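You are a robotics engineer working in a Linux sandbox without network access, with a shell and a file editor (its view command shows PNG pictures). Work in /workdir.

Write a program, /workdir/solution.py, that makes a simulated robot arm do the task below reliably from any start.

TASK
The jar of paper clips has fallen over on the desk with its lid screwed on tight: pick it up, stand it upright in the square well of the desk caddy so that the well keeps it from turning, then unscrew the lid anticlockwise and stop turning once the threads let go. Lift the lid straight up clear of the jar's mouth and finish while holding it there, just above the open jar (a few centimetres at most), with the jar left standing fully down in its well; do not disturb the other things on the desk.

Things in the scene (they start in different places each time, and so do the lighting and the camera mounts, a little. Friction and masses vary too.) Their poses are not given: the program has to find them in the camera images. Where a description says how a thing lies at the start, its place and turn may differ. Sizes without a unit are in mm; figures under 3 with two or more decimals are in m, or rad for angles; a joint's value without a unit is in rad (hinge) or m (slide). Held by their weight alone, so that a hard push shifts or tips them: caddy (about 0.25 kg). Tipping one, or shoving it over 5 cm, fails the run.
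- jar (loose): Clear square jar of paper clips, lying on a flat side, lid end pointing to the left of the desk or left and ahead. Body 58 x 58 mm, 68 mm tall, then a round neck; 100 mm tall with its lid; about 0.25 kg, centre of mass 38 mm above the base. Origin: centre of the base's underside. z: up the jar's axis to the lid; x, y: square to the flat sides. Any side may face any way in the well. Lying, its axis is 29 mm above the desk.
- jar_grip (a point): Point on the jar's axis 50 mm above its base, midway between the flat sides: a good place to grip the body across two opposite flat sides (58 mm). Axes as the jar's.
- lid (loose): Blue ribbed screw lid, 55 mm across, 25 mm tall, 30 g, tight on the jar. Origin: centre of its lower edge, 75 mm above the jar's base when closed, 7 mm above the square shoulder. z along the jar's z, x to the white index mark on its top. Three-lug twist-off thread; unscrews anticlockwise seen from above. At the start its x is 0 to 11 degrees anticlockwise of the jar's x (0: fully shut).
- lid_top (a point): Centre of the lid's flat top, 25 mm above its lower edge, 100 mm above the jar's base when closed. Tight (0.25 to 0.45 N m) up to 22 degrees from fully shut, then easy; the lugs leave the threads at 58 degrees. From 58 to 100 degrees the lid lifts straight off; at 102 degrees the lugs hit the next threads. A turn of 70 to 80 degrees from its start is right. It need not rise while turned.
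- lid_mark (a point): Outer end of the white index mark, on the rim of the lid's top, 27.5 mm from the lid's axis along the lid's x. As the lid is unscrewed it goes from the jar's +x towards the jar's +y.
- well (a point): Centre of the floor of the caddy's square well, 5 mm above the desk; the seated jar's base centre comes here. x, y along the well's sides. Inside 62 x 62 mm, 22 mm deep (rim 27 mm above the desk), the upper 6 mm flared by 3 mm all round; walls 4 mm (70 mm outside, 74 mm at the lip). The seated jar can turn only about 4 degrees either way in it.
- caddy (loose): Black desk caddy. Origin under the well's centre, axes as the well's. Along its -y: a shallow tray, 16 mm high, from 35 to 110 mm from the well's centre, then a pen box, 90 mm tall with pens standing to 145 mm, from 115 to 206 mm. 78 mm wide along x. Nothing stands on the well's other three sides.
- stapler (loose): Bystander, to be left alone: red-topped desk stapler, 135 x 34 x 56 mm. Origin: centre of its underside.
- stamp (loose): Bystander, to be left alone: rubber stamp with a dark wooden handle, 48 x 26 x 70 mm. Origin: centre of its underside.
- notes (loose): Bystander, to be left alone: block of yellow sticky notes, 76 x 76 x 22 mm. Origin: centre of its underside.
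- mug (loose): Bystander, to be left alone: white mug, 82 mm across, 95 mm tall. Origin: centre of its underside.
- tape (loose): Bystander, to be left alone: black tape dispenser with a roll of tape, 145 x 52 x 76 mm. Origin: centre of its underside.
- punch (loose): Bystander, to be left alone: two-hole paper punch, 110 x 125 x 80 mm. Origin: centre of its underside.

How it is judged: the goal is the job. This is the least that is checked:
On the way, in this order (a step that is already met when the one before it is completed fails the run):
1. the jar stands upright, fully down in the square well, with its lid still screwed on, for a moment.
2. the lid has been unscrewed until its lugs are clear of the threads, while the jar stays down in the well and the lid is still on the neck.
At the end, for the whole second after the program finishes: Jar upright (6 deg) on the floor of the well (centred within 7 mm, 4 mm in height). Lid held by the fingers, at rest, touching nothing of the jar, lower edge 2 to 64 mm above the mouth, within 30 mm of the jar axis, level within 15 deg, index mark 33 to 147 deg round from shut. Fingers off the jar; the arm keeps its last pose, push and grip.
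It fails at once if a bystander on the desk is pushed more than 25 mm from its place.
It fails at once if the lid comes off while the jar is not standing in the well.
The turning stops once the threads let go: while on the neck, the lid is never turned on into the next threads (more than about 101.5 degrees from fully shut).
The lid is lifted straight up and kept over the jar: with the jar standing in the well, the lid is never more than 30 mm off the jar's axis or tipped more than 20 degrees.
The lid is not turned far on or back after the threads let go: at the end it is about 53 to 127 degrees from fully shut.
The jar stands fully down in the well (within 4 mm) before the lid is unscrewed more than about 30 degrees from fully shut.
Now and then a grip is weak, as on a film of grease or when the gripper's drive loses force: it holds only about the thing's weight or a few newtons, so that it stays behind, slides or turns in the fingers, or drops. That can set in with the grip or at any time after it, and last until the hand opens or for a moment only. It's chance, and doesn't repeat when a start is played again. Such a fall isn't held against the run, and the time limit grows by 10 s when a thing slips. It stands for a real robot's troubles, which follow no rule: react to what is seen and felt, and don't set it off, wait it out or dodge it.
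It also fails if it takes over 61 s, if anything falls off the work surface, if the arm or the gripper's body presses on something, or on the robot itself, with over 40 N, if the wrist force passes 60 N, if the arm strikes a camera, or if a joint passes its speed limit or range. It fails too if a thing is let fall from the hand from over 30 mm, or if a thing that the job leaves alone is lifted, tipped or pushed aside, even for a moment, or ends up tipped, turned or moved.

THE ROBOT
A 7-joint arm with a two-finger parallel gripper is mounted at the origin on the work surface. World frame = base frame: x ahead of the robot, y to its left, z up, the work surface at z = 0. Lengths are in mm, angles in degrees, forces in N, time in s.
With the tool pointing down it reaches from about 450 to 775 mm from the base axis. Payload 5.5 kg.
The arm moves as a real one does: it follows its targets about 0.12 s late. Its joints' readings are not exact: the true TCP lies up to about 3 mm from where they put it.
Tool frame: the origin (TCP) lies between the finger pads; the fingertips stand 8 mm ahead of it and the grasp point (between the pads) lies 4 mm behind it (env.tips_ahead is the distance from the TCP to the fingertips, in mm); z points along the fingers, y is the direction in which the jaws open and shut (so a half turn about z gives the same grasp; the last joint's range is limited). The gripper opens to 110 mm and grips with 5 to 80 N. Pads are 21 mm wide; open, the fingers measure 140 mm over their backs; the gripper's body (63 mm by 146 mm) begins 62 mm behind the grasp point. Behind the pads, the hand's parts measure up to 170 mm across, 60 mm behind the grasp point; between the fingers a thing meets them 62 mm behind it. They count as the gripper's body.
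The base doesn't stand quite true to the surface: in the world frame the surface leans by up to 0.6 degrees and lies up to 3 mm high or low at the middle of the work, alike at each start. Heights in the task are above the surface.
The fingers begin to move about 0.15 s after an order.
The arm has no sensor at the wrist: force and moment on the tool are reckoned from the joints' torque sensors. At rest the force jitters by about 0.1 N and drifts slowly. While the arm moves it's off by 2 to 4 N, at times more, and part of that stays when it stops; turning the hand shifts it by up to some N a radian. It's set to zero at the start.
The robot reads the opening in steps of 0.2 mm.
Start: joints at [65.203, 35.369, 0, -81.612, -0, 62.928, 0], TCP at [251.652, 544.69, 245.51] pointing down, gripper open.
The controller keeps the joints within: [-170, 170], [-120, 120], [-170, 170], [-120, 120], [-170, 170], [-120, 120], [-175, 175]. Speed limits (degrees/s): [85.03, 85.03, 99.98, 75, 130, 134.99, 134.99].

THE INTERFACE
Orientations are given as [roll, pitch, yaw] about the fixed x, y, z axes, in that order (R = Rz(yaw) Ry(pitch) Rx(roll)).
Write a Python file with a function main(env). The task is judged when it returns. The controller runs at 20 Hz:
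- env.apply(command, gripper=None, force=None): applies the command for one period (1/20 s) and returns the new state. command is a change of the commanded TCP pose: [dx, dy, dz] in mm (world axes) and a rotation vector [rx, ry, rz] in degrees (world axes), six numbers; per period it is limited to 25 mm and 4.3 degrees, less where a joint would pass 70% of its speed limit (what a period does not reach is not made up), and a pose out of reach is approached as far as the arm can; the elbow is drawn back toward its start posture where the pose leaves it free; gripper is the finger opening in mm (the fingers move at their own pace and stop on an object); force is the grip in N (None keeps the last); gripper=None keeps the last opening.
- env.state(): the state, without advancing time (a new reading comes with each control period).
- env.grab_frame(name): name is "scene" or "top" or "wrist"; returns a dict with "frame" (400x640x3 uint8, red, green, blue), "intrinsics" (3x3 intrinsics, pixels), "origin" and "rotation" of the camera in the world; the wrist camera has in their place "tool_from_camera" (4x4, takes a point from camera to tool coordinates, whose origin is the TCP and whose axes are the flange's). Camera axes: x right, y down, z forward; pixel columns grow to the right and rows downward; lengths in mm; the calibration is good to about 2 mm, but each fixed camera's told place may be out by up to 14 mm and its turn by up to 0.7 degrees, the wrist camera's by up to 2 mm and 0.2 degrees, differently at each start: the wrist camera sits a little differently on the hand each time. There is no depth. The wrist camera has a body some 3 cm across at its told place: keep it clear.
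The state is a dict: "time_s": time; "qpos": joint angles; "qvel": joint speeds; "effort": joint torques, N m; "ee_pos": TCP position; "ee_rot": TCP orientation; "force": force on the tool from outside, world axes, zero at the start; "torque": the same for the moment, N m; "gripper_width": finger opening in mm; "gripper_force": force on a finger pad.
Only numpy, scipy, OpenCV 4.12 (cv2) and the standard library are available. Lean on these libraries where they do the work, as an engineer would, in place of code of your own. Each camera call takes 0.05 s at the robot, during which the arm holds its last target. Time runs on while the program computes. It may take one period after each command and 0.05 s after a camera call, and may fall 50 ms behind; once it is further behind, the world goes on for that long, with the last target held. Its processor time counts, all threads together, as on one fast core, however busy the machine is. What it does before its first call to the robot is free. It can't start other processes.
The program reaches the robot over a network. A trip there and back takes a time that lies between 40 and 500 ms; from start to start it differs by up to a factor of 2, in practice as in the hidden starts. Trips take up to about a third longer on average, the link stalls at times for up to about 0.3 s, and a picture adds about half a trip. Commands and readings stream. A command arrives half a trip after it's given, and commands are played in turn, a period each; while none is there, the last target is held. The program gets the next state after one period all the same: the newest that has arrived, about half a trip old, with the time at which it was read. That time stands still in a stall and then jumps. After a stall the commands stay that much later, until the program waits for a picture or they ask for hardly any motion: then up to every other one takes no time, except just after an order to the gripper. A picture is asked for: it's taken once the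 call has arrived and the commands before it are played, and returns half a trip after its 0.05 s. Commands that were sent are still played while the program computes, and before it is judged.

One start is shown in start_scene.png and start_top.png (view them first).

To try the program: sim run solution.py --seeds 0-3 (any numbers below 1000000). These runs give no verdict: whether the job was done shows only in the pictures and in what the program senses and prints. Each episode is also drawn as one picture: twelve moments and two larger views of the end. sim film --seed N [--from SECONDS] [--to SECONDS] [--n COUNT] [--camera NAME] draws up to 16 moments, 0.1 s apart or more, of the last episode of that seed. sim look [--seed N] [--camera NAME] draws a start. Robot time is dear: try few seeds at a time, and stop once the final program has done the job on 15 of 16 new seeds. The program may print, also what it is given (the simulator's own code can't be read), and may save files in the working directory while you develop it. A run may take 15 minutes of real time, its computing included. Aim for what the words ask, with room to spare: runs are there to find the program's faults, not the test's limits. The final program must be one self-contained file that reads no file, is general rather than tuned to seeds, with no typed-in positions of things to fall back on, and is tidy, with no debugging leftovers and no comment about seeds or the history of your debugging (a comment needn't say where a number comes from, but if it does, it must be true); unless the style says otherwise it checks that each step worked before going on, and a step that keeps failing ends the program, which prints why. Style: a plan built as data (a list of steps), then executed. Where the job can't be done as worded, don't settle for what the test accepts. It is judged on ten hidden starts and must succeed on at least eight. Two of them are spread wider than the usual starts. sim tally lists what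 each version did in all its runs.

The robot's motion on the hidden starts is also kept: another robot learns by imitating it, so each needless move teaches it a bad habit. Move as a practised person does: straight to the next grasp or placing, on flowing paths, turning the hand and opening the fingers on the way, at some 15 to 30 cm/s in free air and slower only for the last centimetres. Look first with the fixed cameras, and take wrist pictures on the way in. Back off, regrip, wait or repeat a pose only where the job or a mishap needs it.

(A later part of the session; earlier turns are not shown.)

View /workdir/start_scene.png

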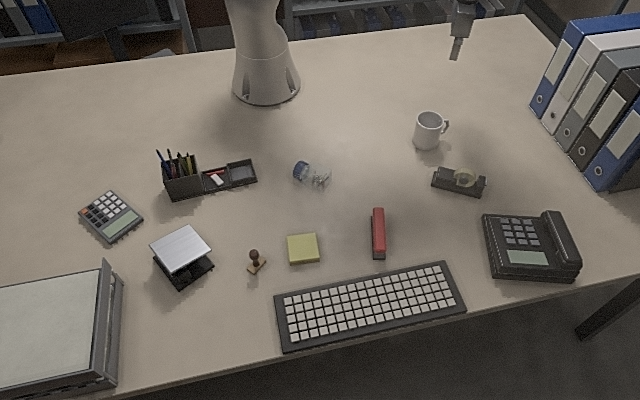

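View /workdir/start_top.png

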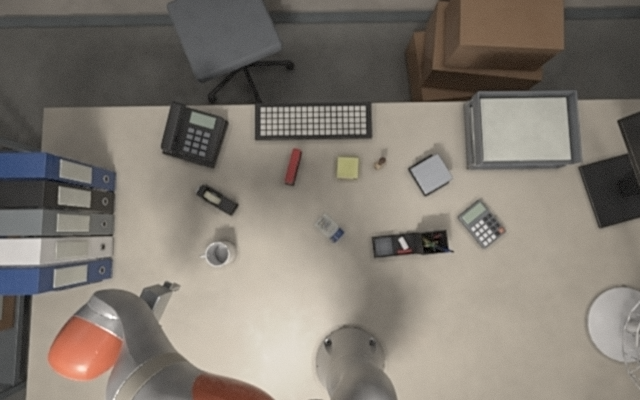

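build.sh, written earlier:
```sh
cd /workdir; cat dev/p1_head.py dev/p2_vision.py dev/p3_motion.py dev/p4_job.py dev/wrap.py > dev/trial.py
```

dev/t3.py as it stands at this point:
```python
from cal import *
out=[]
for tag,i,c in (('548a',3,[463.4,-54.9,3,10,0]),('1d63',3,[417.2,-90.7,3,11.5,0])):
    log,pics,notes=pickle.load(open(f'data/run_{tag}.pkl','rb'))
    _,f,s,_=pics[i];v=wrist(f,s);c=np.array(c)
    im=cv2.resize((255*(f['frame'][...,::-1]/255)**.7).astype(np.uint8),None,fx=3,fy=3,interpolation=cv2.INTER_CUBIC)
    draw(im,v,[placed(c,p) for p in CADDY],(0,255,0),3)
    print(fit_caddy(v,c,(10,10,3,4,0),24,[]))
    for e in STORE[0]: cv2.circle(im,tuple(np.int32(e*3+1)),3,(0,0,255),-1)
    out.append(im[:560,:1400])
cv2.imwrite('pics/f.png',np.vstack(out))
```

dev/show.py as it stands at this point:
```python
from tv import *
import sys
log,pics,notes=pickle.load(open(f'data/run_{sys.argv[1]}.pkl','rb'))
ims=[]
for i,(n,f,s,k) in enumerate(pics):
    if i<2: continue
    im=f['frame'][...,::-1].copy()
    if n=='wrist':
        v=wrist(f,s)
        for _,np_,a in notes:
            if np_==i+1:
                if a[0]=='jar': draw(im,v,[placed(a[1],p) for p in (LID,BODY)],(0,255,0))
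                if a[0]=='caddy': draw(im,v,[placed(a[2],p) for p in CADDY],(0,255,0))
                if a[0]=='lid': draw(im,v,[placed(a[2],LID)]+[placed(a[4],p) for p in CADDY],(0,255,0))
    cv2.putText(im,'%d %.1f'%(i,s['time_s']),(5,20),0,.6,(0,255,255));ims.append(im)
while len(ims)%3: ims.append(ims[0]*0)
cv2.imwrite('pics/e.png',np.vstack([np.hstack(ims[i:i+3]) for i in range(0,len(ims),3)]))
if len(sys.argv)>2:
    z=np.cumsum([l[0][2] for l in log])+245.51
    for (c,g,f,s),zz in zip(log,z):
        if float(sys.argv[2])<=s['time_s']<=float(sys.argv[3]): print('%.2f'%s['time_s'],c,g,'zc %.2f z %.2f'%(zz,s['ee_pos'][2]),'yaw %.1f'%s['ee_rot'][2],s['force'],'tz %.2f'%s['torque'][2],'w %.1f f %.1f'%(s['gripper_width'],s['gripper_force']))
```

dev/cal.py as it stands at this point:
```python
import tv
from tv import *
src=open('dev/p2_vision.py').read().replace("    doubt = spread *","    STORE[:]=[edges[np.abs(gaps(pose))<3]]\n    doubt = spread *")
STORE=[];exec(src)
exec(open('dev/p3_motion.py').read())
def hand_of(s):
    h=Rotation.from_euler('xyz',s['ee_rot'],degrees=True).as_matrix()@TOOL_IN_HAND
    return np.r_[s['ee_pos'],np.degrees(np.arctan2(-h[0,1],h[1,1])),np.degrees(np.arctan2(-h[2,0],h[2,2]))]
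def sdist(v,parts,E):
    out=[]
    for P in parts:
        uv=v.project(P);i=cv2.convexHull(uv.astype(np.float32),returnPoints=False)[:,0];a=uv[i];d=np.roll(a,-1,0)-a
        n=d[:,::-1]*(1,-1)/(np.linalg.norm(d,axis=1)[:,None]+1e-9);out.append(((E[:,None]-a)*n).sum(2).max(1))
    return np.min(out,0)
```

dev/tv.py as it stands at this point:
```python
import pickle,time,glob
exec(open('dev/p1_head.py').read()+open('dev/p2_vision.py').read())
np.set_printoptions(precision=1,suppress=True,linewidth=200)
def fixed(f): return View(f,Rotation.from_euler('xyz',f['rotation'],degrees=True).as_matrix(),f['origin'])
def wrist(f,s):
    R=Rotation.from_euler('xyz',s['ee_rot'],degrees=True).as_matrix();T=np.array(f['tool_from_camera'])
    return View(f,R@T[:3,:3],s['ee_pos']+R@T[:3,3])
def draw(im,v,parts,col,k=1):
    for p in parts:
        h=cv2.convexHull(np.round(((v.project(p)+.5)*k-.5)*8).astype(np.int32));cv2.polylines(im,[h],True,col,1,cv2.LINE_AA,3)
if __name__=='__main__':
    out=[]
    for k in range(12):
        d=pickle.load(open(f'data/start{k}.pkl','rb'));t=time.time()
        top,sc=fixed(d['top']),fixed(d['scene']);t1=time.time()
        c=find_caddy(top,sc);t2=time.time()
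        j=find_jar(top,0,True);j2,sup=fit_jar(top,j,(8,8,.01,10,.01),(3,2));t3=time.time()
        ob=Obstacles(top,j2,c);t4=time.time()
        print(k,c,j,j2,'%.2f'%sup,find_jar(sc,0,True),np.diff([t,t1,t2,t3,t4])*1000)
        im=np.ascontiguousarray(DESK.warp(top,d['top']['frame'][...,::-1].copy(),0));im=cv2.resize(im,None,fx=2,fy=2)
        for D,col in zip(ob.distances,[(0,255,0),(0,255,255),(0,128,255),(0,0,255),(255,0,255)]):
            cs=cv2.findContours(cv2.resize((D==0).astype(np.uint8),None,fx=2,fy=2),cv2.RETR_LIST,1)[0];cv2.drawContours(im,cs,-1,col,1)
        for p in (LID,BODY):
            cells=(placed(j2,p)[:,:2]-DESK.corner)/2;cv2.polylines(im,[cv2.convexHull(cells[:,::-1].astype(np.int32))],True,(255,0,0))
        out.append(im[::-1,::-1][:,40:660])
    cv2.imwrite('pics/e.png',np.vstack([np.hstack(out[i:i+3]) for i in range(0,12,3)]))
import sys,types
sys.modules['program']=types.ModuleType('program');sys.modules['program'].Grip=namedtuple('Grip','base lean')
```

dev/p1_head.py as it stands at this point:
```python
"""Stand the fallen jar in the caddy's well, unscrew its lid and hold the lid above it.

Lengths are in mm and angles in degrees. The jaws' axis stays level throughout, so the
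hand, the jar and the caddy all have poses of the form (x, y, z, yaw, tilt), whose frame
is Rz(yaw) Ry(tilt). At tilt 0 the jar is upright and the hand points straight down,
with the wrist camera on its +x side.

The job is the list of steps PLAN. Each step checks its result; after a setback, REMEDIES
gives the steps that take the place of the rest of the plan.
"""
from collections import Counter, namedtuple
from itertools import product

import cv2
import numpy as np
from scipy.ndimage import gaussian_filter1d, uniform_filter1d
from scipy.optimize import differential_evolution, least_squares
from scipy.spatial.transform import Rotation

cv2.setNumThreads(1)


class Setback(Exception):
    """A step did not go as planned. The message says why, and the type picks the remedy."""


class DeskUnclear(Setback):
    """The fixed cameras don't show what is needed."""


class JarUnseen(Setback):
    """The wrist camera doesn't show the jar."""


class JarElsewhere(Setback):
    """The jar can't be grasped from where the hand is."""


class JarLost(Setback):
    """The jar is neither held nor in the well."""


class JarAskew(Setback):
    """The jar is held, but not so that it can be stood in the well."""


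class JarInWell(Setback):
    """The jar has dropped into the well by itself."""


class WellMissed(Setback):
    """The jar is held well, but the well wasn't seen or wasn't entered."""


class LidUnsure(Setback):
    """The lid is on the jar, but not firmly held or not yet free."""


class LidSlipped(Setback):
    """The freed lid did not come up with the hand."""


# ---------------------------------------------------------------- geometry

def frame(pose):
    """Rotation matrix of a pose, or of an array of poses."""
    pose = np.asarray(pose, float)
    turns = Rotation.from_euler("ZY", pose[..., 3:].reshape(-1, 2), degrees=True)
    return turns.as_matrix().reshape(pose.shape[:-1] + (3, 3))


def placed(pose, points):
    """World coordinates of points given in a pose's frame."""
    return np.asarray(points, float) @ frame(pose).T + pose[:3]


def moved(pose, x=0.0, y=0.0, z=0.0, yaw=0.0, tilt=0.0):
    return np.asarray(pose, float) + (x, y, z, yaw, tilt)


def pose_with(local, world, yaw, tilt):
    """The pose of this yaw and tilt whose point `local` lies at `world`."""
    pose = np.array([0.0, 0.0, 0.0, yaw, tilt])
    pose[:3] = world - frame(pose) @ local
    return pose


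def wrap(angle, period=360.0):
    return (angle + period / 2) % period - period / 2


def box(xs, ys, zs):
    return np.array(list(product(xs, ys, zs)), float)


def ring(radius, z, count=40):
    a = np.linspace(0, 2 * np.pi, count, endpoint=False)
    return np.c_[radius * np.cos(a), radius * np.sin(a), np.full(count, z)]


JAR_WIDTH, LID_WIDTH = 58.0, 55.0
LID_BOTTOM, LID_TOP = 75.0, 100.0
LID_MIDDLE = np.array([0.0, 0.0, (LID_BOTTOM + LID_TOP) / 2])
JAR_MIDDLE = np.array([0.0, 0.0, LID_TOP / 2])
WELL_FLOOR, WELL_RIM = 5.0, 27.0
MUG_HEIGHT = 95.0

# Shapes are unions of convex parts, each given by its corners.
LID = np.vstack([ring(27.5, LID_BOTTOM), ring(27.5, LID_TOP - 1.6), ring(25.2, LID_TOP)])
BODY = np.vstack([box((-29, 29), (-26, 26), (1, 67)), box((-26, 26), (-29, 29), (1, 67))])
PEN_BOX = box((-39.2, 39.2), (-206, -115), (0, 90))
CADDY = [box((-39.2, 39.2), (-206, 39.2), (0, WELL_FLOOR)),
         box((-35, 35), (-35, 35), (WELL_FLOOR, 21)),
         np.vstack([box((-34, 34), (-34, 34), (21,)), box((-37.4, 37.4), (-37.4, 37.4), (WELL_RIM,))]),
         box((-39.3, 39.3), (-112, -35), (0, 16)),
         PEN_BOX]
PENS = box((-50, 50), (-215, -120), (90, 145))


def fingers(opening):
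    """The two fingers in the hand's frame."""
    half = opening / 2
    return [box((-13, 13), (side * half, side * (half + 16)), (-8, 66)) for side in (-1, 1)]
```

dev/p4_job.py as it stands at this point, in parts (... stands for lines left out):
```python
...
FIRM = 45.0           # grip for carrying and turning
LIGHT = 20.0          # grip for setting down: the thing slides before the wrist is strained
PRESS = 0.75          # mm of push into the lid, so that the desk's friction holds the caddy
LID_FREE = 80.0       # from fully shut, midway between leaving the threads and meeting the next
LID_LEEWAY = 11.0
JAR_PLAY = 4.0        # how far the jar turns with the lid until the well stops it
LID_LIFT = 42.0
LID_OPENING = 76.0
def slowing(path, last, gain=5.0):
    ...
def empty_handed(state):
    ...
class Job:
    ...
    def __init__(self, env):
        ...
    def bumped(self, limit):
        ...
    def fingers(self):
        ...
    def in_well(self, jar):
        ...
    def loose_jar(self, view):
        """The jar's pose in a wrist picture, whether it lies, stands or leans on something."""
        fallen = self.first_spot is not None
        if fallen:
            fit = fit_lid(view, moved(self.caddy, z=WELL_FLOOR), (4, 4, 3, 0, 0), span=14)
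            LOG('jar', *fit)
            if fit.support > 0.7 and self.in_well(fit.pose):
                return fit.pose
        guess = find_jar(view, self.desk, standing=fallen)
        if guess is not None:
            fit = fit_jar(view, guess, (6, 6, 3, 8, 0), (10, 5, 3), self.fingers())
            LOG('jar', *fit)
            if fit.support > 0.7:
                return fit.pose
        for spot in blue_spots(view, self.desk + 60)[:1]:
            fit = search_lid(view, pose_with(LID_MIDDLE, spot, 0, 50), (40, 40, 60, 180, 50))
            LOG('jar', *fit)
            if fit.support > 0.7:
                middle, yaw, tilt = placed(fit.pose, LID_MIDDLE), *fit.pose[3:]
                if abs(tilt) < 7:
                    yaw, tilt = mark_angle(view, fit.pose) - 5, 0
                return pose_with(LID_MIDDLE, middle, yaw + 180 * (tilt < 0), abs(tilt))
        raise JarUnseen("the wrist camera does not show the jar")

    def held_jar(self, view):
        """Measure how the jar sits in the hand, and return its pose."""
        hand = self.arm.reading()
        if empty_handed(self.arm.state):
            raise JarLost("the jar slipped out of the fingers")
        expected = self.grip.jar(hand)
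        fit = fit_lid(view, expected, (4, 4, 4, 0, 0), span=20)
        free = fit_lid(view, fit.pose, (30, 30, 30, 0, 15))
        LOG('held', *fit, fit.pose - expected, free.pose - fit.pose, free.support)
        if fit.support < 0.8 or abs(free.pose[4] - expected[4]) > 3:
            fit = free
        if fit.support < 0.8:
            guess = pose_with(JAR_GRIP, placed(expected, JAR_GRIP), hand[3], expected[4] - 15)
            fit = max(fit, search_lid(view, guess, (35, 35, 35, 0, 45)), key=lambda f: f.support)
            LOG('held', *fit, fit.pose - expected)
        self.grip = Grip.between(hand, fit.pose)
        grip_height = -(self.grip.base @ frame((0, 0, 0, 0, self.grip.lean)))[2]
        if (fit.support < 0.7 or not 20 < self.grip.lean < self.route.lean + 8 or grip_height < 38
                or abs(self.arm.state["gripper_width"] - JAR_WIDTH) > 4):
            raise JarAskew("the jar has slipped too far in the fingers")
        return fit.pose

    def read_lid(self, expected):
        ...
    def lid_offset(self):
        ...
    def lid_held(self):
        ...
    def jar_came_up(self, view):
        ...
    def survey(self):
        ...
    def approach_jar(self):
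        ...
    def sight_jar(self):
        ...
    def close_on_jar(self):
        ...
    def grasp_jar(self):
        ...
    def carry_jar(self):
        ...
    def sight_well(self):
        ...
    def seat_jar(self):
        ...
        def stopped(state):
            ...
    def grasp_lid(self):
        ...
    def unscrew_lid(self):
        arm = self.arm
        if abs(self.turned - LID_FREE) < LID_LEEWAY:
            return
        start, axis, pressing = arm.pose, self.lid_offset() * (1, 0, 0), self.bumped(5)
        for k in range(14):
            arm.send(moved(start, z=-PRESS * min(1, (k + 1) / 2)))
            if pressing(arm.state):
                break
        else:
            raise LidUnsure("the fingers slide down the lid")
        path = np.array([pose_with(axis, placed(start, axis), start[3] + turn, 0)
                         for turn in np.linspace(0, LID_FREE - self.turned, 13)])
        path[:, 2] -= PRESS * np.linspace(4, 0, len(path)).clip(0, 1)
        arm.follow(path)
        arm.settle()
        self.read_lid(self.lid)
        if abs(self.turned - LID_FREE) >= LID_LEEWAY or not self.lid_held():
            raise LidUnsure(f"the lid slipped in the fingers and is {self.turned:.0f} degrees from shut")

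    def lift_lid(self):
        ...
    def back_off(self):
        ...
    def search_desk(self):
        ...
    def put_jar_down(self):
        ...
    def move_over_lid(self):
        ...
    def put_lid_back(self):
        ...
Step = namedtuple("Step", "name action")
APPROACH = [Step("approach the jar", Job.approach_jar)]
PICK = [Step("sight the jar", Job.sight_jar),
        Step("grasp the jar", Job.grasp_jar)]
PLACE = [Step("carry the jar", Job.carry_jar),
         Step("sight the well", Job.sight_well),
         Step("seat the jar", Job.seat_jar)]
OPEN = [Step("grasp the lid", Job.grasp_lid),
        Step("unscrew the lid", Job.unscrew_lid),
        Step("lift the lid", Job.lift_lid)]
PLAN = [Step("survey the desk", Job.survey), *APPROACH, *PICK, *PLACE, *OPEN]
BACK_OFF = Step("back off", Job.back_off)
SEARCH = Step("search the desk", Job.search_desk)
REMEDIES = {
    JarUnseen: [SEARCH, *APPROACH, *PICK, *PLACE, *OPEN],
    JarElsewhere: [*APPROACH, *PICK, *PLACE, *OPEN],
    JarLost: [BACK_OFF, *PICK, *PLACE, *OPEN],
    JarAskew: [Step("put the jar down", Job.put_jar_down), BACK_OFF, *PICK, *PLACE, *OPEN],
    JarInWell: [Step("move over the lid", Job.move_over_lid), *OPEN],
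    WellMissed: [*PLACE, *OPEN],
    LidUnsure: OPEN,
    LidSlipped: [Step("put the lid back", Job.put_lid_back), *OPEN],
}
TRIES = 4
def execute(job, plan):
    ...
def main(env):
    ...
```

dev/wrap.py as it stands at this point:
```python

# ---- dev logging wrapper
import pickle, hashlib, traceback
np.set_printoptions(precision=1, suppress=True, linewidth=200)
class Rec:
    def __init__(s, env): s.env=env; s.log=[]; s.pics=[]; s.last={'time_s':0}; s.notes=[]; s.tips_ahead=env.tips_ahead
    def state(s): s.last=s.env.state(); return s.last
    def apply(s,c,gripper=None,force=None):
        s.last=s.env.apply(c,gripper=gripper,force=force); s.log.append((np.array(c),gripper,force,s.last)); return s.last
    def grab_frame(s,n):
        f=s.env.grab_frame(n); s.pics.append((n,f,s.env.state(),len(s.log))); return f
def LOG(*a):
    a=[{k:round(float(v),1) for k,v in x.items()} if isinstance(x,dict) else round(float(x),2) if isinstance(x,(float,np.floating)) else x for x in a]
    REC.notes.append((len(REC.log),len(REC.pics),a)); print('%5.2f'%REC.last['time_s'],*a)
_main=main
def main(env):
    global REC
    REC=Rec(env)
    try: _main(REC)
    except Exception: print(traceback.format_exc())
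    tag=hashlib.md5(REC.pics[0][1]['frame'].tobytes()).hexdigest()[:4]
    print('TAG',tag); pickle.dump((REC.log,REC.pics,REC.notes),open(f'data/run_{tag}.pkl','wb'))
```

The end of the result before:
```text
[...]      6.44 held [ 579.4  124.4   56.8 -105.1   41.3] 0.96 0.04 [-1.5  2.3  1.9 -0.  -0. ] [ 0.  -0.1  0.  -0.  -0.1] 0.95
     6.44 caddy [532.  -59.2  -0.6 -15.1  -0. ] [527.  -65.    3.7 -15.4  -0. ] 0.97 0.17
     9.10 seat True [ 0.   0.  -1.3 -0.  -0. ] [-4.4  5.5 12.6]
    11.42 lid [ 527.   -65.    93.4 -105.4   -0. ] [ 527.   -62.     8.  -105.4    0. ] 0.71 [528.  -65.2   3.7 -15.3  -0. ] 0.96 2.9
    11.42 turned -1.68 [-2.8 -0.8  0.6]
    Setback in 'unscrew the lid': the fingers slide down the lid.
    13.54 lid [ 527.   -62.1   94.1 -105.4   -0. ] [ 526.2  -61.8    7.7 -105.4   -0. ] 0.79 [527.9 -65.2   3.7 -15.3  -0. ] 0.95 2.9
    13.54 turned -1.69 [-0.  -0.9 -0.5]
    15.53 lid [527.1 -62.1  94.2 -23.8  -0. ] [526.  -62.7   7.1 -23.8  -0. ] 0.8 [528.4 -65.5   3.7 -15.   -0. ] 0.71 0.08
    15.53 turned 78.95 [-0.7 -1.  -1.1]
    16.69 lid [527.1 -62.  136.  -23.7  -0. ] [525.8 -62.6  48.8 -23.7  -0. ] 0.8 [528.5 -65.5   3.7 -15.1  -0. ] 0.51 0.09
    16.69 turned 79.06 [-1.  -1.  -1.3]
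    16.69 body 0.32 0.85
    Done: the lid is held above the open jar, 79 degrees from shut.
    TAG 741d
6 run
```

```bash
cd /workdir; python3 dev/show.py 741d 11.3 12.5 | awk 'NR%3==0'; python3 dev/show.py 2a81 10.9 11.4; cat > dev/bias.py <<'E'
import cal
from cal import *
import sys
D=[]
for tag in sys.argv[1:]:
    log,pics,notes=pickle.load(open(f'data/run_{tag}.pkl','rb'))
    i=[n for _,n,a in notes if a[0]=='held'][0]-1;held=[a for _,n,a in notes if a[0]=='held'][0][1];cad=[a for _,n,a in notes if a[0]=='caddy'][0][2]
    k=[k for k,n,a in notes if a[0]=='seat'][0];L=[(n,a) for _,n,a in notes if a[0]=='lid'][0]
    D.append((wrist(*pics[i][1:3]),hand_of(pics[i][2]),held,cad,hand_of(log[k-1][3]),wrist(*pics[L[0]-1][1:3]),L[1][2]))
for rt,rb,zb in ((27.5,27.5,75),(27.2,27.5,75),(27.2,27.2,75),(27.0,27.3,75),(27.2,27.3,74.5)):
    cal.LID=np.vstack([ring(rb,zb),ring(rt,98.4),ring(rt-2.3,100)]);out=[]
    for v,h,held,cad,hs,v2,lid in D:
        f=fit_lid(v,held,(4,4,4,0,0));g=Grip.between(h,f.pose);j=g.jar(hs);f2=fit_lid(v2,lid,(4,4,4,0,0));F=frame(np.r_[0,0,0,hs[3],0])
        out.append(np.r_[(j[:3]-cad[:3]-(0,0,5))@F,(f2.pose-j)[:3]@F,f.support*10,f2.support*10,fit_lid(v,f.pose,(30,30,30,0,15)).pose[4]-f.pose[4]])
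    print(rt,rb,zb,np.mean(out,0),np.std(out,0))
E
python3 dev/bias.py 403c 548a 1d63 5354 815d 2a81 56b2 2b19 741d
cat > dev/maps.py <<'E'
from cal import *
import sys
out=[]
for tag in sys.argv[1:]:
    log,pics,notes=pickle.load(open(f'data/run_{tag}.pkl','rb'));top=fixed(pics[0][1]);_,j,c=[a for _,n,a in notes if a[0]=='survey'][0]
    ob=Obstacles(top,j,c);im=cv2.resize(DESK.warp(top,pics[0][1]['frame'][...,::-1].copy(),0),None,fx=2,fy=2)
    for D,col in zip(ob.distances,[(0,255,0),(0,255,255),(0,128,255),(0,0,255),(255,0,255)]):
        cv2.drawContours(im,cv2.findContours(cv2.resize((D==0).astype(np.uint8),None,fx=2,fy=2),cv2.RETR_LIST,1)[0],-1,col,1)
    out.append(im[::-1,::-1][:,40:660])
while len(out)%3: out.append(out[0]*0)
cv2.imwrite('pics/e.png',np.vstack([np.hstack(out[i:i+3]) for i in range(0,len(out),3)]))
E
python3 dev/maps.py 403c 548a 1d63 5354 815d 2a81 56b2 2b19 741d
```

View /workdir/pics/e.png

```text
11.57 [0. 0. 0. 0. 0. 0.] None zc 92.75 z 93.35 yaw 74.6 [-6.   0.1 -1.8] tz -0.35 w 54.9 f 45.0
11.72 [0. 0. 0. 0. 0. 0.] None zc 92.75 z 92.86 yaw 74.6 [-6.6  0.2  1.4] tz -0.33 w 54.9 f 45.0
11.87 [0. 0. 0. 0. 0. 0.] None zc 92.75 z 92.82 yaw 74.6 [-7.1  0.1  2.1] tz -0.35 w 54.9 f 45.0
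12.02 [0. 0. 0. 0. 0. 0.] None zc 92.75 z 92.82 yaw 74.6 [-7.   0.3  1.8] tz -0.35 w 54.9 f 45.0
12.12 [0. 0. 0. 0. 0. 0.] 76.0 zc 92.75 z 92.82 yaw 74.6 [-7.1  0.3  1.8] tz -0.35 w 54.9 f 45.0
12.32 [0. 0. 0. 0. 0. 0.] None zc 92.75 z 92.82 yaw 74.6 [-7.  -0.   1.8] tz -0.35 w 54.9 f 45.0
12.47 [0. 0. 0. 0. 0. 0.] None zc 92.75 z 92.78 yaw 74.6 [-6.6  0.3 -1.1] tz -0.35 w 63.9 f 0.0
10.93 [0. 0. 0. 0. 0. 0.] None zc 92.85 z 92.85 yaw 80.3 [ 3.  -6.2  0.5] tz 1.37 w 54.7 f 45.0
11.22 [0. 0. 0. 0. 0. 0.] 76.0 zc 92.85 z 92.86 yaw 80.3 [ 3.6 -5.9  0.4] tz 1.39 w 54.9 f 20.6
11.28 [0. 0. 0. 0. 0. 0.] None zc 92.85 z 92.87 yaw 80.3 [ 3.9 -6.   0.5] tz 1.40 w 54.9 f 20.5
11.32 [0. 0. 0. 0. 0. 0.] None zc 92.85 z 92.86 yaw 80.3 [ 3.6 -6.   0.5] tz 1.41 w 54.9 f 20.5
11.38 [0. 0. 0. 0. 0. 0.] None zc 92.85 z 92.87 yaw 80.3 [ 3.6 -5.9  0. ] tz 1.41 w 55.4 f 0.0
27.5 27.5 75 [ 0.2  0.  -1.  -2.2  0.1  1.5  9.7  7.9  0.2] [0.1 0.1 1.4 0.8 0.8 0.9 0.2 0.7 1. ]
27.2 27.5 75 [-0.1  0.1 -0.3 -1.6  0.1  1.6  9.9  7.9  0.6] [0.2 0.1 1.5 0.9 0.8 1.  0.1 0.6 0.6]
27.2 27.2 75 [-0.3  0.1 -0.2 -0.9  0.   1.9  9.8  7.9  0.3] [0.4 0.1 1.5 1.  0.8 1.  0.2 0.7 0.9]
27.0 27.3 75 [-0.6  0.1  0.2 -0.6  0.1  1.9  9.9  7.9  0.6] [0.3 0.1 1.6 1.  0.8 1.1 0.1 0.6 0.6]
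27.2 27.3 74.5 [-0.1  0.1 -0.3 -1.5  0.   1.7  9.8  8.   0.5] [0.4 0.1 1.6 1.  0.8 1.  0.2 0.6 0.8]
```

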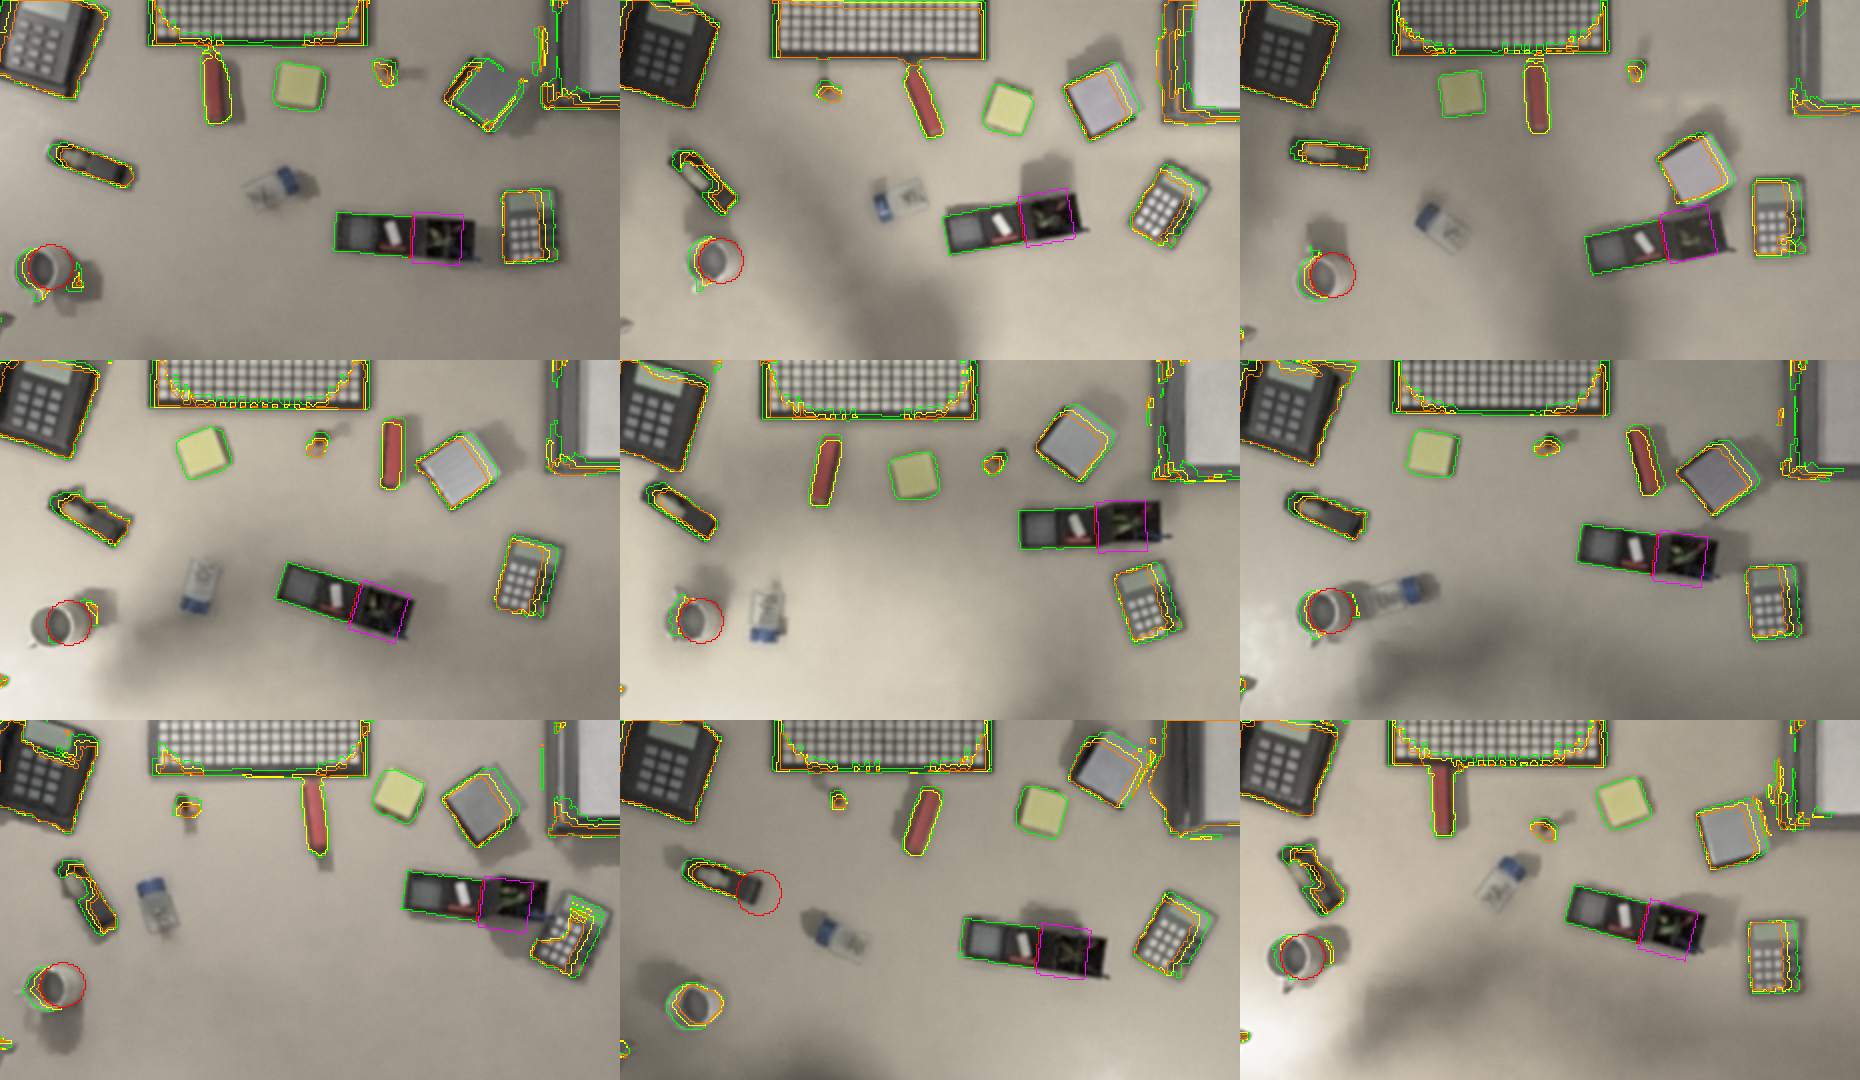

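```bash
cd /workdir; cat > dev/mug.py <<'E'
from cal import *
import glob
T=[pickle.load(open(f,'rb'))['top'] for f in sorted(glob.glob('data/start*'))]+[pickle.load(open(f'data/run_{t}.pkl','rb'))[1][0][1] for t in ('2b19','56b2','548a')]
for f in T:
    top=fixed(f);light = DESK.warp(top, np.log(np.maximum(top.light, 0.4)), MUG_HEIGHT)
    u, v = (np.indices((27, 27)) - 13) * DESK.cell
    radius, sector = np.hypot(u, v), np.floor(np.arctan2(v, u) * 4 / np.pi) % 8
    def m(r,k,w=3):
        a=(np.abs(radius-r)<w)&(sector==k);return cv2.filter2D(light,-1,np.float32(a/a.sum()))
    st=np.array([m(39,k)-m(30,k) for k in range(8)]);so=np.array([m(39,k)-m(47,k) for k in range(8)])
    ok=cv2.blur(light,(15,15))>np.log(.5)
    raw=DESK.warp(top,top.light,MUG_HEIGHT);mn=cv2.erode(raw,np.uint8(radius<50))
    ridge=np.sort(np.minimum(st,so),0)[-3:].mean(0)
    for name,sc in (('old',np.sort(st,0)[:3].mean(0)*ok),('ridge',(np.sort(st,0)[:3].mean(0)+np.minimum(ridge,.1))*ok),('min',st.min(0)*ok)):
        print(name,[(int(DESK.point(c,0)[0]),int(DESK.point(c,0)[1]),round(float(sc[c]),2),round(float(mn[c]),2)) for c in peaks(sc,.02,21)[:2]],end=' ')
    print()
E
python3 dev/mug.py; python3 - <<'E'
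import pickle,glob,sys,types,collections
sys.modules['program']=types.ModuleType('program');sys.modules['program'].Grip=collections.namedtuple('Grip','base lean')
for f in glob.glob('/workdir/data/run_*'):
    log=pickle.load(open(f,'rb'))[0]
    print(f[-8:-4],[(round(l[3]['time_s'],1),round(l[3]['gripper_force'],1)) for l in log if 57<l[3]['gripper_width']<58.6 and l[3]['gripper_force']<18][:8])
E
```

```text
old [(392, 500, 0.4, 0.47), (200, 716, 0.16, 0.58)] ridge [(392, 500, 0.48, 0.47), (200, 716, 0.18, 0.58)] min [(392, 504, 0.36, 0.47), (200, 716, 0.16, 0.58)] 
old [(396, 476, 0.23, 0.46), (420, -412, 0.08, 0.34)] ridge [(400, 472, 0.24, 0.46), (248, 680, 0.16, 0.57)] min [(396, 476, 0.21, 0.46), (640, 224, 0.06, 0.39)] 
old [(352, 468, 0.22, 0.6), (556, 412, 0.16, 0.35)] ridge [(356, 468, 0.22, 0.6), (500, -372, 0.15, 0.45)] min [(356, 472, 0.17, 0.6), (552, 412, 0.13, 0.38)] 
old [(332, 536, 0.14, 0.44), (384, -504, 0.1, 0.36)] ridge [(332, 536, 0.21, 0.44), (384, -504, 0.2, 0.36)] min [(328, 536, 0.12, 0.44), (384, -504, 0.07, 0.36)] 
old [(396, 476, 0.35, 0.42), (568, 452, 0.15, 0.21)] ridge [(396, 476, 0.43, 0.42), (452, -416, 0.17, 0.51)] min [(396, 476, 0.29, 0.42), (340, 408, 0.09, 0.52)] 
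old [(396, 436, 0.17, 0.52), (472, -428, 0.09, 0.36)] ridge [(400, 432, 0.25, 0.52), (472, -428, 0.16, 0.36)] min [(396, 436, 0.12, 0.52), (468, -428, 0.07, 0.36)] 
old [(384, 536, 0.37, 0.45), (364, 444, 0.14, 0.5)] ridge [(384, 532, 0.4, 0.45), (448, -408, 0.19, 0.33)] min [(384, 536, 0.35, 0.45), (364, 444, 0.13, 0.5)] 
old [(368, 452, 0.19, 0.57), (592, 380, 0.13, 0.36)] ridge [(368, 452, 0.29, 0.57), (236, 668, 0.18, 0.37)] min [(364, 456, 0.18, 0.58), (592, 380, 0.11, 0.36)] 
old [(416, 456, 0.39, 0.52), (584, 396, 0.15, 0.22)] ridge [(416, 456, 0.49, 0.52), (908, 228, 0.17, 0.34)] min [(416, 456, 0.36, 0.52), (460, 272, 0.09, 0.53)] 
old [(504, 228, 0.15, 0.43), (572, 360, 0.13, 0.31)] ridge [(352, 468, 0.19, 0.45), (456, -116, 0.17, 0.25)] min [(504, 228, 0.12, 0.43), (572, 360, 0.1, 0.31)] 
old [(388, 512, 0.18, 0.42), (504, 408, 0.14, 0.24)] ridge [(388, 512, 0.28, 0.42), (456, -412, 0.18, 0.36)] min [(392, 512, 0.14, 0.42), (548, 308, 0.1, 0.56)] 
old [(444, 512, 0.38, 0.49), (552, 444, 0.15, 0.18)] ridge [(444, 508, 0.46, 0.49), (552, 444, 0.17, 0.18)] min [(444, 508, 0.35, 0.49), (468, 436, 0.1, 0.59)] 
old [(504, 228, 0.15, 0.43), (572, 360, 0.13, 0.31)] ridge [(352, 464, 0.19, 0.46), (456, -116, 0.17, 0.25)] min [(504, 228, 0.12, 0.43), (572, 360, 0.1, 0.31)] 
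old [(388, 512, 0.18, 0.42), (504, 408, 0.14, 0.23)] ridge [(388, 512, 0.28, 0.42), (456, -412, 0.18, 0.37)] min [(392, 512, 0.14, 0.42), (516, 420, 0.1, 0.23)] 
old [(396, 436, 0.17, 0.52), (472, -428, 0.1, 0.36)] ridge [(400, 432, 0.26, 0.52), (472, -428, 0.16, 0.36)] min [(396, 436, 0.13, 0.52), (468, -428, 0.07, 0.36)] 
2b19 []
5354 []
4ed0 []
403c []
1d63 []
2a81 []
741d [(9.3, 0.0)]
56b2 []
548a []
815d []
```

```bash
cd /workdir; python3 - <<'E'
def rep(s,a,b):
    assert a in s,a
    return s.replace(a,b)
s=open('dev/p2_vision.py').read()
a=s.index("def find_mug");b=s.index("    score[cv2.blur(light")
s=s[:a]+'''def find_mug(top, known):
    """Likely places of the mug's rim: a ring brighter than its inside, and in parts than its outside."""
    light = DESK.warp(top, np.log(np.maximum(top.light, 0.4)), MUG_HEIGHT)
    u, v = (np.indices((27, 27)) - 13) * DESK.cell
    radius, sector = np.hypot(u, v), np.floor(np.arctan2(v, u) * 4 / np.pi) % 8

    def arc_means(r):
        arcs = [np.float32((np.abs(radius - r) < 3) & (sector == k)) for k in range(8)]
        return np.array([cv2.filter2D(light, -1, arc / arc.sum()) for arc in arcs])

    inside, rim, outside = map(arc_means, (30, 39, 47))
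    ridge = np.sort(rim - np.maximum(inside, outside), axis=0)[-3:].mean(0)
    score = np.sort(rim - inside, axis=0)[:3].mean(0) + np.minimum(ridge, 0.1)
'''+s[b:]
s=rep(s,"max(0.05, 0.85 * score.max())","max(0.1, 0.85 * score.max())")
open('dev/p2_vision.py','w').write(s)
s=open('dev/p1_head.py').read()
s=rep(s,"ring(27.5, LID_BOTTOM), ring(27.5, LID_TOP - 1.6), ring(25.2, LID_TOP)","ring(27.25, LID_BOTTOM), ring(27.15, LID_TOP - 1.6), ring(24.9, LID_TOP)")
s=rep(s,"# Shapes are unions of convex parts, each given by its corners.","# Shapes, as the cameras see them, are unions of convex parts, each given by its corners.")
open('dev/p1_head.py','w').write(s)
s=open('dev/p4_job.py').read()
s=rep(s,'''        for k in range(14):
            arm.send(moved(start, z=-PRESS * min(1, (k + 1) / 2)))
            if pressing(arm.state):
                break
        else:
            raise LidUnsure("the fingers slide down the lid")
''','''        began = arm.state["time_s"]
        while not pressing(arm.state):
            waited = arm.state["time_s"] - began
            if waited > 0.9:
                raise LidUnsure("the fingers slide down the lid")
            arm.send(moved(start, z=-PRESS * np.interp(waited, (0.4, 0.7), (1, 1.7))))
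''')
s=rep(s,"path[:, 2] -= PRESS * np.linspace","path[:, 2] -= (start[2] - arm.pose[2]) * np.linspace")
a=s.index("        fallen = self.first_spot");b=s.index("    def held_jar")
s=s[:a]+'''        fallen, best = self.first_spot is not None, Fit(None, 0.0, np.inf)
        if fallen:
            fit = fit_lid(view, moved(self.caddy, z=WELL_FLOOR), (4, 4, 3, 0, 0), span=14)
            LOG('jar', *fit)
            if fit.support > 0.7 and self.in_well(fit.pose):
                return fit.pose
        guess = find_jar(view, self.desk, standing=fallen)
        if guess is not None:
            best = fit_jar(view, guess, (6, 6, 3, 8, 0), (10, 5, 3), self.fingers())
            LOG('jar', *best)
        if fallen and best.support < 0.65:
            for spot in blue_spots(view, self.desk + 60)[:1]:
                fit = search_lid(view, pose_with(LID_MIDDLE, spot, 0, 50), (40, 40, 60, 180, 50))
                LOG('jar', *fit)
                if fit.support > 0.75:
                    middle, yaw, tilt = placed(fit.pose, LID_MIDDLE), *fit.pose[3:]
                    if abs(tilt) < 7:
                        yaw, tilt = mark_angle(view, fit.pose) - 5, 0
                    return pose_with(LID_MIDDLE, middle, yaw + 180 * (tilt < 0), abs(tilt))
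        if best.support < 0.45:
            raise JarUnseen("the wrist camera does not show the jar")
        return best.pose

'''+s[b:]
open('dev/p4_job.py','w').write(s)
s=open('dev/wrap.py').read()
s=rep(s,"    def apply(s,c,gripper=None,force=None):\n","""    def apply(s,c,gripper=None,force=None):
        if s.fault and s.step==s.fault[0]: s.n+=1
        if s.fault and s.n==s.fault[1] and s.left is None: s.left=s.fault[2]; s.base=s.last['gripper_width']; print('   INJECT',s.fault,s.last['ee_pos'])
        if s.left is not None and s.fault:
            if s.left==s.fault[2]: gripper=s.base+s.fault[3]
            if s.left==0: gripper=0.; s.fault=None
            s.left-=1
""")
s=rep(s,"s.tips_ahead=env.tips_ahead","s.tips_ahead=env.tips_ahead; s.fault=FAULT; s.n=0; s.left=None; s.step=None")
s=rep(s,"def LOG(*a):\n","def LOG(*a):\n    if len(a)==1: REC.step=a[0]\n")
s=rep(s,"class Rec:","FAULT=None\nclass Rec:")
s=rep(s,"    print('TAG',tag)","    tag+='f' if FAULT else ''\n    print('TAG',tag)")
open('dev/wrap.py','w').write(s)
E
cat > dev/fault.sh <<'E'
cd /workdir; sed "s/^FAULT=None/FAULT=$2/" dev/trial.py > dev/fault_$1.py; sim run dev/fault_$1.py --seeds $1 | grep -vE "printed" | cut -c1-190
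E
sh dev/build.sh; sh dev/fault.sh 10 "('carry the jar',1,14,6)"; sh dev/fault.sh 11 "('carry the jar',25,10,6)";  sh dev/fault.sh 12 "('lift the lid',2,14,5)"
```

```text
seed 10: ran (34.24 s, 1.26 s of it while the program computed)
  peaks (forces smoothed over 0.04 s; joint_speed as a share of its limit): {'wrist_N': 39.21, 'joint_speed': 0.61}
     0.00 survey the desk
     0.26 survey [583.4  96.1  29.  308.2  90. ] [451.9  35.9  -0.   -6.1   0. ]
     0.26 approach the jar
     0.26 route [ 60.  -51.8   0.  -96.1 130. ] {'cost': 7.7, 'T': 7.0, 'room': 16.9, 'gap': 20.2, 'n': 54.0, 'm': 18.0}
     3.21 sight the jar
     3.71 jar [585.3  96.6  27.3 310.4  90. ] 0.85 0.14
     3.71 route [ 60.  -49.6   0.  -96.1 130. ] {'cost': 5.6, 'T': 4.8, 'room': 17.8, 'gap': 18.6, 'n': 54.0, 'm': 18.0}
     3.71 grasp the jar
     5.12 carry the jar
       INJECT ('carry the jar', 1, 14, 6) [617.7  58.5  23.9]
    Setback in 'carry the jar': the jar slipped out of the fingers.
     6.42 back off
     7.63 sight the jar
     8.43 jar [458.5  45.9   2.7  -6.1   0. ] 0.14 1.24
     8.43 jar [401.   52.    2.1   0.   50. ] 0.0 inf
    Setback in 'sight the jar': the wrist camera does not show the jar.
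     8.43 search the desk
     8.58 approach the jar
     8.58 route [ 60.  -50.    0.  -96.1 130. ] {'cost': 6.3, 'T': 5.4, 'room': 17.8, 'gap': 18.6, 'n': 54.0, 'm': 18.0}
     9.72 sight the jar
    10.03 jar [456.4  38.5   3.3  -6.1   0. ] 0.0 inf
    10.03 jar [586.1  97.6  27.7 310.4  90. ] 0.91 0.13
    10.03 route [ 65.  -49.6   0.  -96.1 130. ] {'cost': 5.8, 'T': 4.7, 'room': 19.0, 'gap': 18.7, 'n': 54.0, 'm': 18.0}
    10.03 grasp the jar
    11.40 carry the jar
    13.21 sight the well
    13.82 held [476.  215.3  63.7 -96.1  35.8] 0.95 0.04 [ 1.   1.8  1.2  0.  -0. ] [-0.1 -0.7 -0.7  0.  -0.6] 0.99
    13.82 caddy [456.4  38.5  -1.7  -6.1   0. ] [454.7  33.7   1.9  -5.8  -0. ] 0.99 0.15
    13.82 seat the jar
    15.88 seat True [-0.  -0.3  4.2 -0.  -0.1] [ 3.  -5.9  7.5]
    16.09 held [454.   26.2  10.7 -95.8  -0. ] 0.48 0.13 [-0.7 -7.2  0.1  0.   0. ] [ 1.9 23.   5.3 -0.  15.8] 0.62
    16.09 held [456.3  48.5  15.1 -95.8  17.3] 0.99 0.38 [ 1.6 15.1  4.5  0.  17.3]
    Setback in 'seat the jar': the jar has slipped too far in the fingers.
    16.09 put the jar down
    19.57 back off
    20.73 sight the jar
    21.04 jar [454.8  33.1   7.3  -5.8  -0. ] 0.4 1.65
    21.04 jar [625.7 107.5  24.5 264.4  90. ] 0.88 0.12
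    21.04 route [ 50.  -95.6   0.  -95.8 130. ] {'cost': 4.9, 'T': 4.8, 'room': 14.8, 'gap': 21.6, 'n': 54.0, 'm': 18.0}
    21.04 grasp the jar
    22.84 carry the jar
    24.57 sight the well
    24.89 held [471.5 194.2  83.  -95.7  27.5] 1.0 0.03 [ 1.2  5.1  4.4 -0.  -0. ] [-0.3 -2.4 -1.7  0.  -1.8] 0.99
    24.89 caddy [454.7  33.7   1.9  -5.8  -0. ] [456.4  45.4   2.4  -5.9  -0. ] 0.97 0.1
    24.89 seat the jar
    27.29 seat True [-0.  -0.1 -1.3 -0.  -0. ] [-0.8  3.3 20.7]
    27.29 grasp the lid
    29.73 lid [456.4  45.3  92.2 -95.9  -0. ] [458.1  47.3   7.7 -95.9   0. ] 0.77 [457.6  45.3   2.4  -6.2  -0. ] 0.97 2.99
    29.73 turned -0.82 [-2.2  1.5  1.4]
    29.73 unscrew the lid
    31.53 lid [458.7  46.8  92.2 -15.2  -0. ] [456.2  48.6   7.1 -15.2  -0. ] 0.81 [454.7  47.1   2.4  -5.6  -0. ] 0.91 0.07
    31.53 turned 76.64 [-2.9  1.   0.9]
    31.53 lift the lid
    32.84 lid [458.7  46.9 134.2 -15.1  -0. ] [456.3  48.8  49.4 -15.1  -0. ] 0.79 [454.9  47.2   2.4  -5.8  -0. ] 0.61 0.07
    32.84 turned 77.81 [-2.8  1.2  1.1]
    32.84 body 0.28 0.75
    Done: the lid is held above the open jar, 78 degrees from shut.
    TAG 7336f
seed 10 drawn, picture: /workdir/pics/film_30_10.png
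1 run
seed 11: ran (23.79 s, 0.99 s of it while the program computed)
  peaks (forces smoothed over 0.04 s; joint_speed as a share of its limit): {'wrist_N': 41.0, 'joint_speed': 0.61}
     0.00 survey the desk
     0.22 survey [654.3 228.1  29.  153.7  90. ] [ 555.6 -227.6    0.     4.2   -0. ]
     0.22 approach the jar
     0.22 route [ 50.  153.7   0.  -85.8 130. ] {'cost': 8.4, 'T': 8.2, 'room': 17.6, 'gap': 20.7, 'n': 54.0, 'm': 28.0}
     2.61 sight the jar
     2.91 jar [672.2 225.2  28.9 152.7  90. ] 0.94 0.17
     2.91 route [ 50.  152.7   0.  -85.8 130. ] {'cost': 6.7, 'T': 6.5, 'room': 21.0, 'gap': 20.6, 'n': 54.0, 'm': 28.0}
     2.91 grasp the jar
     4.47 carry the jar
       INJECT ('carry the jar', 25, 10, 6) [619.6 198.4  91.2]
    Setback in 'carry the jar': the jar slipped out of the fingers.
     6.72 back off
     7.87 sight the jar
     8.54 jar [ 574.1 -229.3    4.9    4.2   -0. ] 0.0 inf
     8.54 jar [597.3 123.4  29.2  64.1  90. ] 0.76 0.22
    Setback in 'sight the jar': the jar is not under the hand.
     8.54 approach the jar
     8.54 route [ 55.   64.1   0.  -85.8 130. ] {'cost': 6.6, 'T': 6.3, 'room': 22.1, 'gap': 20.7, 'n': 54.0, 'm': 20.0}
     9.88 sight the jar
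    10.12 jar [ 574.1 -229.3    4.9    4.2   -0. ] 0.0 inf
    10.12 jar [596.8 122.9  31.5  63.8  90. ] 0.75 0.16
    10.12 route [ 55.   63.8   0.  -85.8 130. ] {'cost': 5.7, 'T': 5.5, 'room': 22.1, 'gap': 20.7, 'n': 54.0, 'm': 20.0}
    10.12 grasp the jar
    11.48 carry the jar
    13.93 sight the well
    14.27 held [560.  -74.5  74.1 -85.7  30.3] 0.25 0.1 [-2.2 -7.8  1.7  0.   0. ] [ 1.  -3.3 -1.9 -0.  -1. ] 0.57
    14.27 held [561.8 -77.7  67.5 -85.7  30.8] 0.99 0.61 [ -0.4 -11.1  -4.9  -0.    0.5]
    14.27 caddy [ 574.1 -229.3   -0.1    4.2   -0. ] [ 569.1 -230.3    2.5    2.6   -0. ] 0.98 0.18
    14.27 seat the jar
    16.78 seat True [ 0.  -0.1 -1.1 -0.  -0. ] [-2.5  8.8 15.5]
    16.78 grasp the lid
    19.34 lid [ 569.2 -230.5   92.5  -87.5   -0. ] [ 568.7 -230.     8.7  -87.5    0. ] 0.73 [ 569.3 -230.3    2.5    4.8   -0. ] 0.68 3.0
    19.34 turned -4.8 [-0.5 -0.4  2.2]
    19.34 unscrew the lid
    21.25 lid [ 569.6 -230.    92.5   -2.8   -0. ] [ 569.1 -230.5    9.    -2.8   -0. ] 0.75 [ 569.2 -232.3    2.5    2.8   -0. ] 0.94 0.07
    21.25 turned 81.17 [-0.5 -0.5  2.5]
    21.25 lift the lid
    22.40 lid [ 569.7 -230.   134.4   -2.7   -0. ] [ 568.8 -230.5   50.7   -2.7   -0. ] 0.73 [ 569.2 -232.4    2.5    2.6   -0. ] 0.79 0.08
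    22.40 turned 81.42 [-0.9 -0.5  2.3]
    22.40 body 0.27 0.93
    Done: the lid is held above the open jar, 81 degrees from shut.
    TAG 6440f
seed 11 drawn, picture: /workdir/pics/film_31_11.png
1 run
seed 12: ran (27.77 s, 1.06 s of it while the program computed)
  peaks (forces smoothed over 0.04 s; joint_speed as a share of its limit): {'wrist_N': 33.06, 'joint_speed': 0.6}
     0.00 survey the desk
     0.21 survey [559.6 281.3  29.  204.9  90. ] [ 504.5 -103.7    0.     0.3   -0. ]
     0.21 approach the jar
     0.21 route [  65.  -155.1    0.   -89.7  130. ] {'cost': 8.6, 'T': 7.8, 'room': 8.3, 'gap': 21.4, 'n': 108.0, 'm': 18.0}
     3.72 sight the jar
     4.18 jar [559.1 269.1  31.4 203.8  90. ] 0.89 0.11
     4.18 route [  70.  -156.2    0.   -89.7  130. ] {'cost': 5.8, 'T': 4.8, 'room': 10.9, 'gap': 23.8, 'n': 54.0, 'm': 10.0}
     4.18 grasp the jar
     5.48 carry the jar
     6.98 sight the well
     7.33 held [502.2  68.8  62.5 -89.7  38.5] 0.89 0.04 [-0.1  0.9  0.2  0.  -0. ] [-0.1 -0.5 -0.6  0.  -0.4] 0.92
     7.33 caddy [ 503.2 -114.2    2.4    0.3   -0. ] [ 508.  -113.4    3.8    1.1   -0. ] 0.7 0.2
     7.33 seat the jar
     8.93 seat True [-0.1 -0.4 20.9 -0.  -0.1] [-0.4 -7.4 32.9]
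     9.21 held [ 507.8 -116.7   31.5  -88.9   -0.1] 0.7 0.11 [-0.1 -2.8  1.9  0.   0. ] [ 0.2 10.1  1.4  0.   5.9] 0.95
    Setback in 'seat the jar': the jar did not go down into the well.
     9.21 carry the jar
    10.25 sight the well
    10.53 held [507.2  72.6  72.2 -89.7  44.3] 0.99 0.04 [ 0.1 -0.1  0.8  0.  -0. ] [-0.  -2.3 -3.1  0.  -2.2] 1.0
    10.53 caddy [ 508.  -113.4    3.8    1.1   -0. ] [ 507.8 -110.5    3.3    0.9   -0. ] 0.83 0.18
    10.53 seat the jar
    12.04 seat True [-0.   0.4 24.1  0.   0.1] [ 3.5 -7.2 30.7]
    12.31 held [ 507.8 -112.3   33.4  -89.1    0.1] 0.68 0.11 [-0.1 -2.6  1.3  0.   0. ] [ 0.   2.4 -0.7  0.   1.8] 0.95
    Setback in 'seat the jar': the jar did not go down into the well.
    12.31 carry the jar
    13.42 sight the well
    13.82 held [507.   75.   72.7 -89.7  46.1] 1.0 0.05 [ 0.1 -0.2  0.8  0.  -0. ] [-0.  -1.1 -1.6  0.  -1. ] 0.99
    13.82 caddy [ 507.8 -110.5    3.3    0.9   -0. ] [ 507.8 -111.2    3.7    0.9   -0. ] 0.85 0.18
    13.82 seat the jar
    15.38 seat True [-0.1 -0.  22.7 -0.  -0. ] [ 3.  -7.9 31.8]
    15.64 held [ 507.6 -110.1   36.4  -89.1   -0. ] 0.79 0.12 [-0.2  1.   5.3  0.   0. ] [-0.   1.5 -0.2  0.   1. ] 0.79
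    15.64 held [ 507.8 -110.8   32.   -89.1    2.2] 0.95 0.42 [-0.   0.3  0.8  0.   2.2]
    Setback in 'seat the jar': the jar has slipped too far in the fingers.
    15.64 put the jar down
    19.73 back off
    20.83 sight the jar
    21.06 jar [ 507.8 -111.2    8.7    0.9   -0. ] 0.0 inf
    21.06 jar [511.3 294.   29.9 270.9  90. ] 0.77 0.15
    21.06 route [ 50.  -89.1   0.  -89.1 130. ] {'cost': 4.9, 'T': 4.9, 'room': 16.1, 'gap': 23.3, 'n': 54.0, 'm': 28.0}
    21.06 grasp the jar
    22.98 carry the jar
    24.37 sight the well
    24.66 held [505.   46.3  82.6 -89.1  27.5] 0.98 0.03 [-0.2  1.1  2.2 -0.  -0. ] [ 0.  -0.9 -0.6  0.  -0.7] 0.98
    24.66 caddy [ 507.8 -111.2    3.7    0.9   -0. ] [ 508.1 -111.7    4.8    1.2   -0. ] 0.82 0.15
    24.66 seat the jar
    26.12 seat True [ 0.1 -0.6 19.9 -0.  -0.1] [ 2.5 -7.8 30.2]
    26.40 held [ 508.5 -114.3   32.8  -88.8   -0.1] 0.81 0.06 [ 0.2 -1.8  3.2 -0.   0. ] [-0.   1.5  0.2  0.   1. ] 0.83
    Stopped: could not seat the jar: the jar did not go down into the well.
    TAG 8cd6f
seed 12 drawn, picture: /workdir/pics/film_32_12.png
1 run
```

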